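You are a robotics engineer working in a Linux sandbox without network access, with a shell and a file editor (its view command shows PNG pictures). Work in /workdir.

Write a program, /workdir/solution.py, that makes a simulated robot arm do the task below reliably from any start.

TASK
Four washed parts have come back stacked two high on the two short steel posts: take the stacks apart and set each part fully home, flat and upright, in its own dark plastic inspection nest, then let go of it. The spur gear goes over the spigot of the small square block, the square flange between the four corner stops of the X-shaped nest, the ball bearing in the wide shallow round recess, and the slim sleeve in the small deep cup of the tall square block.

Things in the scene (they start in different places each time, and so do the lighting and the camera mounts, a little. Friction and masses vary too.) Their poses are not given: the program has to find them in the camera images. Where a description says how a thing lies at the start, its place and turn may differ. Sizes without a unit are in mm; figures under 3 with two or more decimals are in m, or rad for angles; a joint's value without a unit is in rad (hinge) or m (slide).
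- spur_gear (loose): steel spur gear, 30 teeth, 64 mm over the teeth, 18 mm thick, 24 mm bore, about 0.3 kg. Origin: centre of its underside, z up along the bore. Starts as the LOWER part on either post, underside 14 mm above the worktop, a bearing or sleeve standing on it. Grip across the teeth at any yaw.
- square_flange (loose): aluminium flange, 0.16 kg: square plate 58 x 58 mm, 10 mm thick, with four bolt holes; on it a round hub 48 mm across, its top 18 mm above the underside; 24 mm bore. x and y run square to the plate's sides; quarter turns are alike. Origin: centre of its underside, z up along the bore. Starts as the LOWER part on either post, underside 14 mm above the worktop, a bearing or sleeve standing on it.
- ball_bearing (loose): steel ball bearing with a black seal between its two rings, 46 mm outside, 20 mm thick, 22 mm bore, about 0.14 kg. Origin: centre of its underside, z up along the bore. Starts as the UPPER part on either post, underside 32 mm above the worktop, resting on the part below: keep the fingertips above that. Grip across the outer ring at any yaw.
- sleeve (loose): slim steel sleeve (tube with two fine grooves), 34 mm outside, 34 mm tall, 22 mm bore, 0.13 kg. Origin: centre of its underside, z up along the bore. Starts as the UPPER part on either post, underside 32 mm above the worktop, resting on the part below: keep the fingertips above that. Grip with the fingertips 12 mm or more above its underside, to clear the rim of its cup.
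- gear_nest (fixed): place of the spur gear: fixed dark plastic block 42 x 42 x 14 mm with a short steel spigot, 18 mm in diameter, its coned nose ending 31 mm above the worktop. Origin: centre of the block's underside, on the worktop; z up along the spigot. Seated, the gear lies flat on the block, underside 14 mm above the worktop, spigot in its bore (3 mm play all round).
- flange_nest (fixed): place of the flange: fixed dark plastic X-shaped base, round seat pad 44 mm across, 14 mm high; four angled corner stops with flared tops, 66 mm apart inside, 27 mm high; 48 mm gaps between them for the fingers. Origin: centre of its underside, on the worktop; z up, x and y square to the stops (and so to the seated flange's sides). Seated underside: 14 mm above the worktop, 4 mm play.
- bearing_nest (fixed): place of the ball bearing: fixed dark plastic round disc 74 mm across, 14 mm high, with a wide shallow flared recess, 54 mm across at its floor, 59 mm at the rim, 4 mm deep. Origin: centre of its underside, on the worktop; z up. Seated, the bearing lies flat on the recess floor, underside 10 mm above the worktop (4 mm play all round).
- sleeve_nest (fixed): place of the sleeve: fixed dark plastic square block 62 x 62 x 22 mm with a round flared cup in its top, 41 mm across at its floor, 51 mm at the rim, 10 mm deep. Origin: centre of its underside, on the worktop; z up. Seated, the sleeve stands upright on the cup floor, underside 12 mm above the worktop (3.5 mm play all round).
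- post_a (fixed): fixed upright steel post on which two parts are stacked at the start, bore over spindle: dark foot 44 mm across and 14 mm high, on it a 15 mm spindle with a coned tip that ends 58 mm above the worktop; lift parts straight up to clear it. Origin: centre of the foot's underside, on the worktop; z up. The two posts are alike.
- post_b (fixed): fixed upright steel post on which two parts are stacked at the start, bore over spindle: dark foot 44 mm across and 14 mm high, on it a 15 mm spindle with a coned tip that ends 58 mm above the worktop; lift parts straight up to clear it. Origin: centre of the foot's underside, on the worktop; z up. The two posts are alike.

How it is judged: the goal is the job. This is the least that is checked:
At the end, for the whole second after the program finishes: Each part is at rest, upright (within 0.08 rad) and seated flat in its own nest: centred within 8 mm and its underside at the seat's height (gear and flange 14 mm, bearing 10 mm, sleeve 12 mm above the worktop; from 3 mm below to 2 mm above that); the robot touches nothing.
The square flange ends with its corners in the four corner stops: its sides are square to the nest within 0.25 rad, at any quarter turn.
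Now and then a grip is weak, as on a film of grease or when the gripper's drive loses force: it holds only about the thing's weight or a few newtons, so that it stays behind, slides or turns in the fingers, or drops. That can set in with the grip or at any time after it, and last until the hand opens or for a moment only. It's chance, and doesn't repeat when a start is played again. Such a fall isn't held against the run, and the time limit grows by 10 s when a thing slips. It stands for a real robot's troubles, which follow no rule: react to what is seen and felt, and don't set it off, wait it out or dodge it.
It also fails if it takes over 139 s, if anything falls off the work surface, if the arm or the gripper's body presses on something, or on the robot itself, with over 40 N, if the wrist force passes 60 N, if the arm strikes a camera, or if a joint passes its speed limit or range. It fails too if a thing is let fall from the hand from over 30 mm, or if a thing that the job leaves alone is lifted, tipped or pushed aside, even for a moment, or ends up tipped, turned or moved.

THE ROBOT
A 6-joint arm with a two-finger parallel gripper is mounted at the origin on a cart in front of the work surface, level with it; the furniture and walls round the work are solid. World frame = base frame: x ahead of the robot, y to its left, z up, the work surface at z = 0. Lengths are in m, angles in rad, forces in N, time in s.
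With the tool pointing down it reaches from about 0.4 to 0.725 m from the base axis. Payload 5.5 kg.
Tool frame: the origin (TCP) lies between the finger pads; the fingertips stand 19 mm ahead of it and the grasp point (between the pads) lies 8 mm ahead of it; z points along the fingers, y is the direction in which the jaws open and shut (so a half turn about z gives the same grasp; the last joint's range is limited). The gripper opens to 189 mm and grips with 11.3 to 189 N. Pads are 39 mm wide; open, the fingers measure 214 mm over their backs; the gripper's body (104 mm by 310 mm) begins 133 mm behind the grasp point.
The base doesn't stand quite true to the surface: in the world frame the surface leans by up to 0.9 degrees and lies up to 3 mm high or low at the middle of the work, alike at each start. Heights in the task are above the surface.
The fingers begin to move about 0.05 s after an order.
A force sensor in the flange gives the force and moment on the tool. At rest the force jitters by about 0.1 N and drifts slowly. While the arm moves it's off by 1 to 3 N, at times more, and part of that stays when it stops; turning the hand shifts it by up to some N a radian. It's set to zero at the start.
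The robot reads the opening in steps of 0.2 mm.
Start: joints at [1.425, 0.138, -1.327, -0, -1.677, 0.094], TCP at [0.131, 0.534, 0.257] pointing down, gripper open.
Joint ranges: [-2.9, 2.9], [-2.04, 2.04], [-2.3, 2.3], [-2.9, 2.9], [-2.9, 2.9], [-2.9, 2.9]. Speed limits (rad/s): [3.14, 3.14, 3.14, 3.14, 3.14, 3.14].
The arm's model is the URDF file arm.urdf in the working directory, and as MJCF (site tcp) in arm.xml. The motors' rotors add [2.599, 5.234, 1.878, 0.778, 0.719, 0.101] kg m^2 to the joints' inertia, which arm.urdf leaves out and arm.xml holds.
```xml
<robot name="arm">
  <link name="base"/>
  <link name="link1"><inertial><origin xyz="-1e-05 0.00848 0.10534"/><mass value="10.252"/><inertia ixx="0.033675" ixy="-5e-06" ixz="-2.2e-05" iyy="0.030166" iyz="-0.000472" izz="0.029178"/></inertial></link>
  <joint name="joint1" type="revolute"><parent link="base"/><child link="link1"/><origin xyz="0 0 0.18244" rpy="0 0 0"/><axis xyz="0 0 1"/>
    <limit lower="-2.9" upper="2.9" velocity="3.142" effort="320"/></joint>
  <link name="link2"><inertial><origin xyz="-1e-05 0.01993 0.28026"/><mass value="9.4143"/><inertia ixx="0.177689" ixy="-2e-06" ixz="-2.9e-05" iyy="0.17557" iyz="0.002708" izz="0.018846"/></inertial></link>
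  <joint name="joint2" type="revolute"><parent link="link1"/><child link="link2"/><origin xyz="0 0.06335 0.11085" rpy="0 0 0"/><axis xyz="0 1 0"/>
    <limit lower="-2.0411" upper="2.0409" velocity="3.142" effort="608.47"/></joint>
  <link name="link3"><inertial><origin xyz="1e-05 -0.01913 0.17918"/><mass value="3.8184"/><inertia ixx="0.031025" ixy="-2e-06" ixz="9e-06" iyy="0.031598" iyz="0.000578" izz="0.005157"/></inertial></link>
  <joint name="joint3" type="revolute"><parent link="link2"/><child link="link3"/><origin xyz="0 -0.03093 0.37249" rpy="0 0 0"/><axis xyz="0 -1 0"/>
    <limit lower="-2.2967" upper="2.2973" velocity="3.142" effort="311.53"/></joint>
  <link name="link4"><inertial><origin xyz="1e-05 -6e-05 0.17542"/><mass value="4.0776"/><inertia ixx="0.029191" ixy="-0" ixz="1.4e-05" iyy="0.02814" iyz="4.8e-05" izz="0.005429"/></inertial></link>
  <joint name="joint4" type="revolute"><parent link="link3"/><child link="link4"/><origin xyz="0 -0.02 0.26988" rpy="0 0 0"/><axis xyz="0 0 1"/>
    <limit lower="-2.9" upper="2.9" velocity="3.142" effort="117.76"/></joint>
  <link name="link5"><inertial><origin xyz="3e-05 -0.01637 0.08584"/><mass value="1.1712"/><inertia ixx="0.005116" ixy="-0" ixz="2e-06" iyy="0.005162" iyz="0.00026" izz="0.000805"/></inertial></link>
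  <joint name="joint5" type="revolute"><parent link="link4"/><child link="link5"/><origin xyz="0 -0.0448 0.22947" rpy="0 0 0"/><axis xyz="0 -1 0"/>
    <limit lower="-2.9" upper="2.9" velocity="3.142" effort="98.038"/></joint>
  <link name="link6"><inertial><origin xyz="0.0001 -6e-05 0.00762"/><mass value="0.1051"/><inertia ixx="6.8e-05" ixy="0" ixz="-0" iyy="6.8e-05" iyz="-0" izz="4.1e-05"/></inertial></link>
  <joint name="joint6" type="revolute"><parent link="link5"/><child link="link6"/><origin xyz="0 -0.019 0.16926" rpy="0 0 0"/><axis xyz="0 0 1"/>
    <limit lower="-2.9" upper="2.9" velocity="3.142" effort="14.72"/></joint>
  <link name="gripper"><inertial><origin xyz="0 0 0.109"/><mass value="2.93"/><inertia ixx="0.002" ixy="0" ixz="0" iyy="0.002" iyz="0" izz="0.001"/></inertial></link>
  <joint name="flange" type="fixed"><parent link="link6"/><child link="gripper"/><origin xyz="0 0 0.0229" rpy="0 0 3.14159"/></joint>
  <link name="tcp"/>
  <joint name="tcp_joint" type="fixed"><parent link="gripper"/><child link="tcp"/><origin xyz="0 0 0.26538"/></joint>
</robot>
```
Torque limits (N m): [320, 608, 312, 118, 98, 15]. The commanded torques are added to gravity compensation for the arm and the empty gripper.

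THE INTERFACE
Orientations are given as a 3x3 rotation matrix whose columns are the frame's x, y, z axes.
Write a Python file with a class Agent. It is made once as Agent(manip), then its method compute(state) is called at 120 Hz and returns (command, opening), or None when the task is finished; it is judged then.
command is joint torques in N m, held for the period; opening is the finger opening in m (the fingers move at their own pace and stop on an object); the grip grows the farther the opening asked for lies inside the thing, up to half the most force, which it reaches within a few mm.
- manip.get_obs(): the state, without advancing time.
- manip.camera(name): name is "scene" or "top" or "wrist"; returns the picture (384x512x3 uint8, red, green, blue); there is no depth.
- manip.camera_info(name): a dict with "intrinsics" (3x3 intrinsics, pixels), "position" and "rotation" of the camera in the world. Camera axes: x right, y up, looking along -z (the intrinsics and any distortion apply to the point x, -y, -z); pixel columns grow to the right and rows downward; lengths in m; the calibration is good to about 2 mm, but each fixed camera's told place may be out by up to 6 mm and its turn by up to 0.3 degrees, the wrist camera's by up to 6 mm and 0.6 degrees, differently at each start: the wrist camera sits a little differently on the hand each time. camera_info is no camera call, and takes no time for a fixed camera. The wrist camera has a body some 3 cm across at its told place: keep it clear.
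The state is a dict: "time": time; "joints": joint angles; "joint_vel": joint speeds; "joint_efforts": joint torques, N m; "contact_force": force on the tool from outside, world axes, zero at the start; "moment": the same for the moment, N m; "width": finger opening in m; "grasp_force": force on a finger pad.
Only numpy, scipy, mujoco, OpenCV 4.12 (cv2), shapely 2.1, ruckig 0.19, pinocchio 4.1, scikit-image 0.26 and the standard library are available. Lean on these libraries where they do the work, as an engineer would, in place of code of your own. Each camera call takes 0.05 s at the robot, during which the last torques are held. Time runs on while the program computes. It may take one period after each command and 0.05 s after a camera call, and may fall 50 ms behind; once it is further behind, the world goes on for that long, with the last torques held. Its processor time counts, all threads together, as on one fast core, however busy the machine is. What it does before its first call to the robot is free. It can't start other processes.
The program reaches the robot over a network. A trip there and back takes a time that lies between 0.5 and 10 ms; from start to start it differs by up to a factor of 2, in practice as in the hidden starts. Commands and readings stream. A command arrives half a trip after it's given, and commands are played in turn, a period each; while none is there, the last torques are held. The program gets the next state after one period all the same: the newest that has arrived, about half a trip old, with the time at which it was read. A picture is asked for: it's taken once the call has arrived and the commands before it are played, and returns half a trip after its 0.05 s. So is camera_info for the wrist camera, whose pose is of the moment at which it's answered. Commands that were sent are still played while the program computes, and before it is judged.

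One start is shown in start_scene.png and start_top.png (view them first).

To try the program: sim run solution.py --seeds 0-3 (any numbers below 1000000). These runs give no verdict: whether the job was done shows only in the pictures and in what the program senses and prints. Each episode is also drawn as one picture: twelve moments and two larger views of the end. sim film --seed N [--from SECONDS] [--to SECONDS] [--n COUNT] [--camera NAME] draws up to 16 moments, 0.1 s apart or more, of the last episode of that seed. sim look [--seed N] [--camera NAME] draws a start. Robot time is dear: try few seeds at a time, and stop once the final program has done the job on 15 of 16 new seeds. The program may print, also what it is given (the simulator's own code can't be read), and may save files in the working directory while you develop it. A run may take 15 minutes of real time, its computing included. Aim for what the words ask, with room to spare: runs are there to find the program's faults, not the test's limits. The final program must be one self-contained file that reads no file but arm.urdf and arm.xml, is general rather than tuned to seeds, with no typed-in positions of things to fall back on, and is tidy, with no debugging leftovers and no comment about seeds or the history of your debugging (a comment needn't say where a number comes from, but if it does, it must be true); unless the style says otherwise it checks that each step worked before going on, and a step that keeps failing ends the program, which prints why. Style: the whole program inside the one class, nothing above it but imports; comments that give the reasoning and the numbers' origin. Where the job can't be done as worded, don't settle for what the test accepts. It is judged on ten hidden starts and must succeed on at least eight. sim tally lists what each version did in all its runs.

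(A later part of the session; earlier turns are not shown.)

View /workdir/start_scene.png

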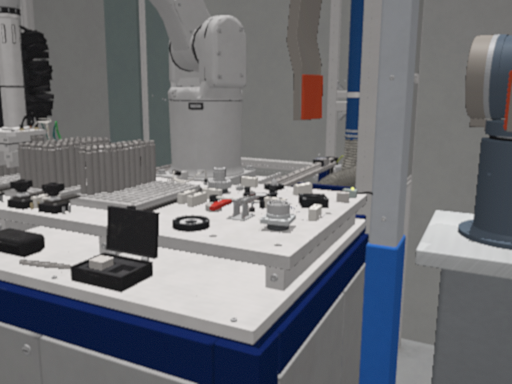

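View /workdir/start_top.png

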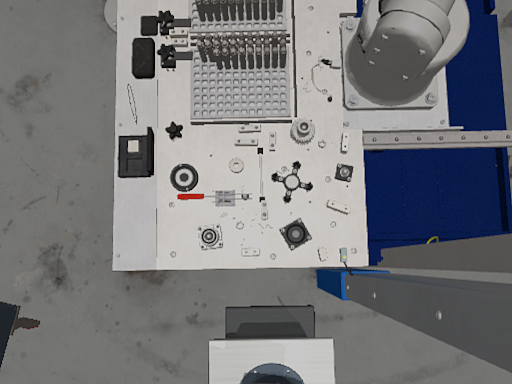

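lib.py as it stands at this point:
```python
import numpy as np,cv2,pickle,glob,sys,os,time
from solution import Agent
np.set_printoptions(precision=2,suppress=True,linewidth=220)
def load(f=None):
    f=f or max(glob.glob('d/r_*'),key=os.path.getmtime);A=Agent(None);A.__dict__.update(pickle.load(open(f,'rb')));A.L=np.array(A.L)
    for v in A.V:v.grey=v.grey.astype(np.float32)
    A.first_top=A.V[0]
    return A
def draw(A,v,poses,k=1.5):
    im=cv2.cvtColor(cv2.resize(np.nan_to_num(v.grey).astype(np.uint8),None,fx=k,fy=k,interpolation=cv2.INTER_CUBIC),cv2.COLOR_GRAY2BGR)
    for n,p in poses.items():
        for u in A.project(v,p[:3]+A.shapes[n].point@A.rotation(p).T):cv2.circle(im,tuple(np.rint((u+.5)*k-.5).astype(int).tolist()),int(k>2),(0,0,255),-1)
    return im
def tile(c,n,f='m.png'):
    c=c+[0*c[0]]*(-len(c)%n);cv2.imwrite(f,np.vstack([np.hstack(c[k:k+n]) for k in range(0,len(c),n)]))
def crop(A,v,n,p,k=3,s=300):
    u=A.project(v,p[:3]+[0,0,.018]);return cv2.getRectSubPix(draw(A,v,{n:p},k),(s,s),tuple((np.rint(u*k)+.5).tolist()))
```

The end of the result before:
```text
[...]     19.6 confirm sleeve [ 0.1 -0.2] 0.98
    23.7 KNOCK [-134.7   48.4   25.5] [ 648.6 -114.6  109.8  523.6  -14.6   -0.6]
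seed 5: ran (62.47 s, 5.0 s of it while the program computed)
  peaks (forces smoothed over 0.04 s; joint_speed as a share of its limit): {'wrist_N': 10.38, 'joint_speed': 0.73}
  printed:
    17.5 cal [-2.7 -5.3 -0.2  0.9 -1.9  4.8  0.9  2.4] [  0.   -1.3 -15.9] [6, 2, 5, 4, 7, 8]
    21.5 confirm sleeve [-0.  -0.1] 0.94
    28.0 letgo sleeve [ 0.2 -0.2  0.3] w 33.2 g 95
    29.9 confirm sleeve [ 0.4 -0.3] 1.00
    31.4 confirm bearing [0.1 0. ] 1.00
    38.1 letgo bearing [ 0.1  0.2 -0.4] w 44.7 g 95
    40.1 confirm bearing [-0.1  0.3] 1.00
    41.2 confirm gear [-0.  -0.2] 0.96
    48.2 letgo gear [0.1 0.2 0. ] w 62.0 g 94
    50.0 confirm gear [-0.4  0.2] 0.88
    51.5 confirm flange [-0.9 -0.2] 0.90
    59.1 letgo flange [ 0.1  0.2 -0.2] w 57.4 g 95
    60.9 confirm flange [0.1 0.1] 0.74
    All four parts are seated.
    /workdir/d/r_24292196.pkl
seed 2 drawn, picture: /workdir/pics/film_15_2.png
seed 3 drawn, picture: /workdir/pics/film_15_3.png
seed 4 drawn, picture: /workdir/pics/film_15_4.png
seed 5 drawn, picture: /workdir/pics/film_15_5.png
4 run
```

View /workdir/pics/film_15_4.png

```bash
cd /workdir; python3 -c "
from lib import *
A=load('d/r_23723372.pkl');L=A.L
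for r in L[(L[:,0]>52.5)&(L[:,0]<58.6)][::14]:print('%.2f'%r[0],r[7:10]*1e3,r[10:13],r[13:15]*[1e3,1])
import shapely
print(A.put(A.HAND,[.6486,-.1146,0,.5236]))
o=pickle.load(open(sorted(glob.glob('d/probe*'))[0],'rb'))
tile([cv2.resize(o['top'][0][:200,300:500,::-1],None,fx=4,fy=4,interpolation=2),cv2.resize(o['scene'][0][:200,100:300,::-1],None,fx=4,fy=4,interpolation=2)],2)
"
```

View /workdir/m.png

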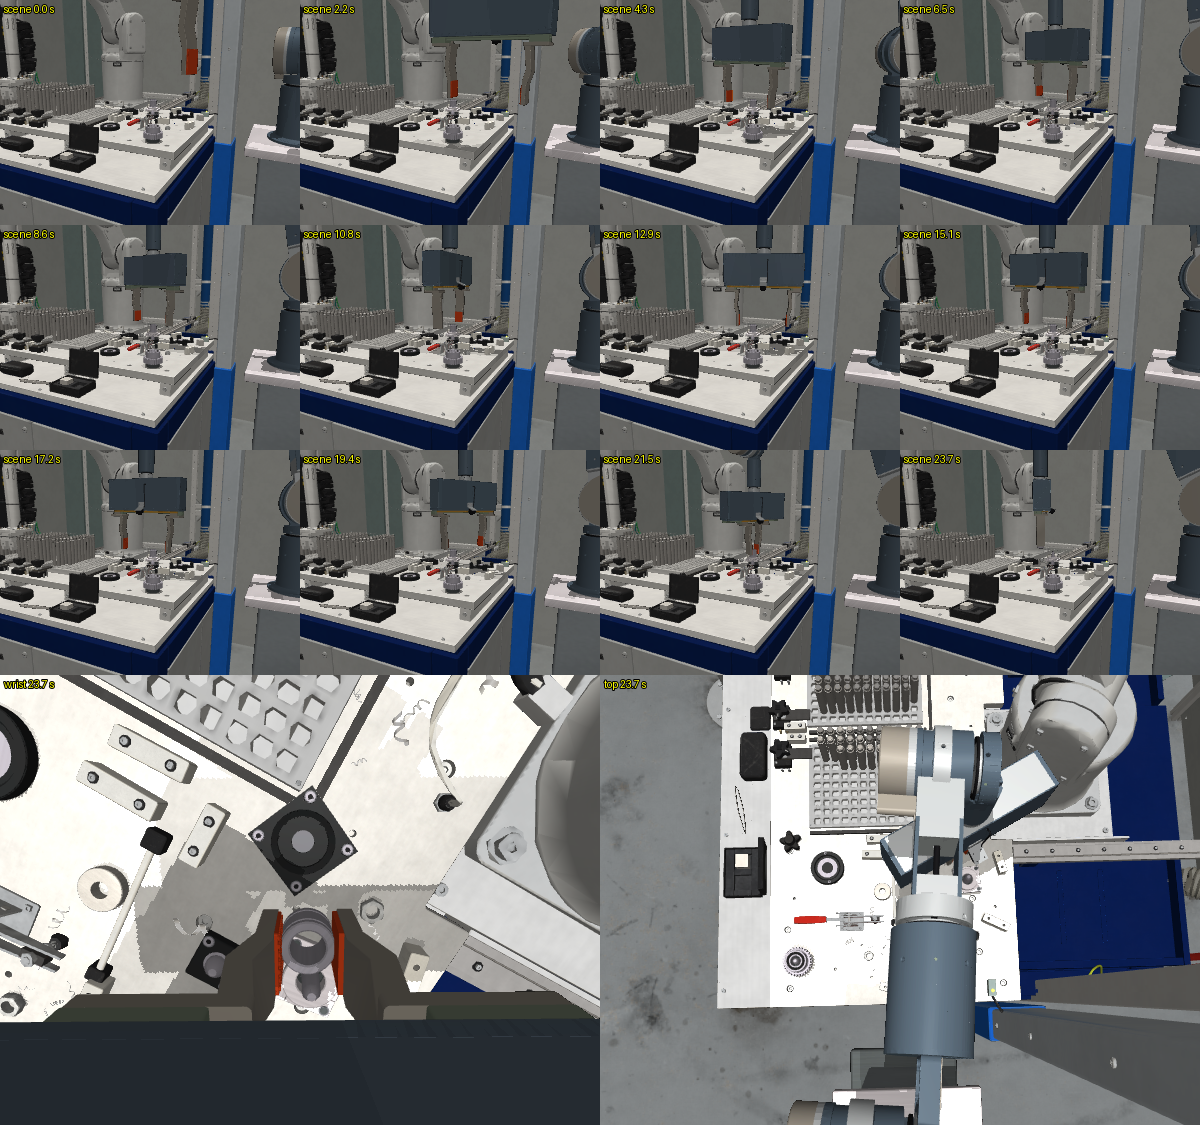

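```text
52.51 [682.86 -96.1   51.46] [ 0.36 -1.92  0.66] [67.98  0.  ]
52.62 [682.87 -96.25  46.22] [ 0.34 -2.07  0.23] [67.98  0.  ]
52.74 [682.88 -96.36  40.96] [ 0.68 -2.52  0.22] [67.98  0.  ]
52.86 [682.94 -96.39  37.7 ] [-0.06 -2.71 -1.49] [67.98  0.  ]
52.98 [682.97 -96.4   37.74] [ 0.84 -2.45  1.07] [65.84  0.  ]
53.09 [682.95 -96.4   37.72] [ 0.07 -2.52 -0.73] [57.42 94.5 ]
53.21 [682.95 -96.41  37.72] [ 0.65 -2.49 -0.78] [57.75 39.99]
53.33 [682.78 -96.39  38.12] [ 0.37 -1.92 -4.98] [57.91 21.19]
53.44 [682.67 -96.41  47.47] [ 1.25 -2.85 -2.64] [57.75 21.09]
53.56 [682.79 -96.59  59.78] [ 1.14 -2.9  -2.45] [57.75 21.08]
53.67 [682.84 -96.62  71.84] [ 0.48 -3.22 -2.87] [57.75 21.09]
53.79 [682.84 -96.64  83.68] [ 0.68 -3.31 -2.84] [57.75 21.09]
53.91 [682.86 -96.67  94.77] [-0.57 -2.82 -0.62] [57.75 21.09]
54.02 [682.87 -96.67  98.34] [-0.46 -2.82 -1.54] [57.75 21.09]
54.14 [682.67 -96.65  98.58] [ 2.75 -2.67 -1.62] [57.75 21.08]
54.26 [677.05 -90.09  98.68] [ 0.69 -8.28 -2.07] [57.75 21.08]
54.38 [670.37 -66.16  98.04] [ 2.86 -5.57 -1.58] [57.75 21.06]
54.49 [663.61 -31.82  97.43] [-1.01 -3.34 -1.46] [57.75 21.06]
54.61 [656.82   3.17  96.96] [ 0.51 -4.57 -1.19] [57.75 21.06]
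54.73 [650.02  38.28  96.52] [ 1.67 -2.46 -3.03] [57.75 21.06]
54.84 [643.23  73.32  96.11] [ 0.14 -4.66 -1.01] [57.75 21.06]
54.96 [636.35 108.32  95.72] [ 0.73 -4.38 -1.42] [57.75 21.06]
55.08 [629.27 143.14  95.4 ] [-1.12 -3.23 -1.94] [57.75 21.06]
55.19 [622.43 172.75  94.74] [ 2.28 -0.25 -3.28] [57.75 21.08]
55.31 [616.57 187.95  94.64] [-1.8  -1.86 -1.47] [57.75 21.09]
55.42 [614.2  190.29  94.31] [-1.18 -5.67 -3.52] [57.75 21.09]
55.54 [614.09 190.28  93.38] [-1.51 -3.8  -0.58] [57.75 21.08]
55.66 [613.96 190.24  88.73] [-0.82 -3.64 -1.1 ] [57.75 21.08]
55.77 [613.94 190.24  83.29] [-1.93 -4.1  -1.21] [57.75 21.09]
55.89 [613.93 190.25  77.89] [-1.11 -3.25 -1.08] [57.75 21.08]
56.01 [613.94 190.26  72.59] [-0.63 -4.18 -0.5 ] [57.75 21.09]
56.12 [613.93 190.28  67.3 ] [-1.65 -4.55 -2.45] [57.75 21.09]
56.24 [613.92 190.29  62.03] [-0.82 -4.16 -2.1 ] [57.75 21.09]
56.36 [613.91 190.3   56.77] [-1.72 -4.09 -1.52] [57.75 21.09]
56.48 [613.94 190.32  53.42] [-1.98 -4.54 -3.92] [57.75 21.08]
56.59 [613.98 190.33  53.46] [-1.15 -3.97 -0.4 ] [57.75 21.08]
56.71 [613.89 190.31  51.47] [-1.14 -4.02 -1.84] [57.75 21.09]
56.83 [613.85 190.29  49.66] [-1.32 -3.92 -1.67] [57.75 21.08]
56.94 [613.87 190.31  47.96] [-0.7  -4.91 -1.77] [57.75 21.08]
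57.06 [613.83 190.45  46.23] [-1.56 -4.46 -1.25] [57.75 21.08]
57.17 [613.84 190.46  44.51] [-1.26 -3.68 -1.52] [57.75 21.08]
57.29 [613.84 190.47  42.76] [-0.97 -3.18 -2.12] [57.75 21.08]
57.41 [613.84 190.48  41.02] [-1.4  -3.9  -2.24] [57.75 21.08]
57.52 [613.84 190.48  39.27] [-1.26 -4.29 -1.54] [57.75 21.09]
57.64 [613.86 190.49  37.54] [-0.75 -4.34  0.44] [57.75 21.08]
57.76 [613.88 190.5   36.06] [-1.7  -4.32  2.44] [57.75 21.08]
57.88 [613.87 190.5   34.22] [-1.38 -4.37  2.07] [57.91 21.09]
57.99 [613.86 190.5   32.37] [-0.93 -3.95  2.08] [57.91 21.08]
58.11 [613.84 190.5   30.57] [-1.71 -4.58  1.79] [57.91 21.09]
58.23 [613.91 190.54  29.43] [-0.67 -3.13  0.46] [57.91 21.08]
58.34 [613.89 190.53  29.4 ] [-1.18 -3.89 -0.12] [57.91 21.08]
58.46 [613.89 190.53  29.41] [-1.4  -3.4   0.15] [65.17  0.  ]
58.58 [613.89 190.53  29.41] [-1.51 -3.8   0.09] [66.  0.]
POLYGON ((0.7711334535185163 -0.2228337875565002, 0.6810668751938905 -0.2748338978342109, 0.5260665464814837 -0.0063662124434998, 0.6161331248061094 0.0456338978342109, 0.6786332573514346 -0.0626192011136565, 0.7288626952632452 -0.0336191396126255, 0.7588627588850013 -0.0855806271076018, 0.7086333209731909 -0.1145806886086328, 0.7711334535185163 -0.2228337875565002))
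```

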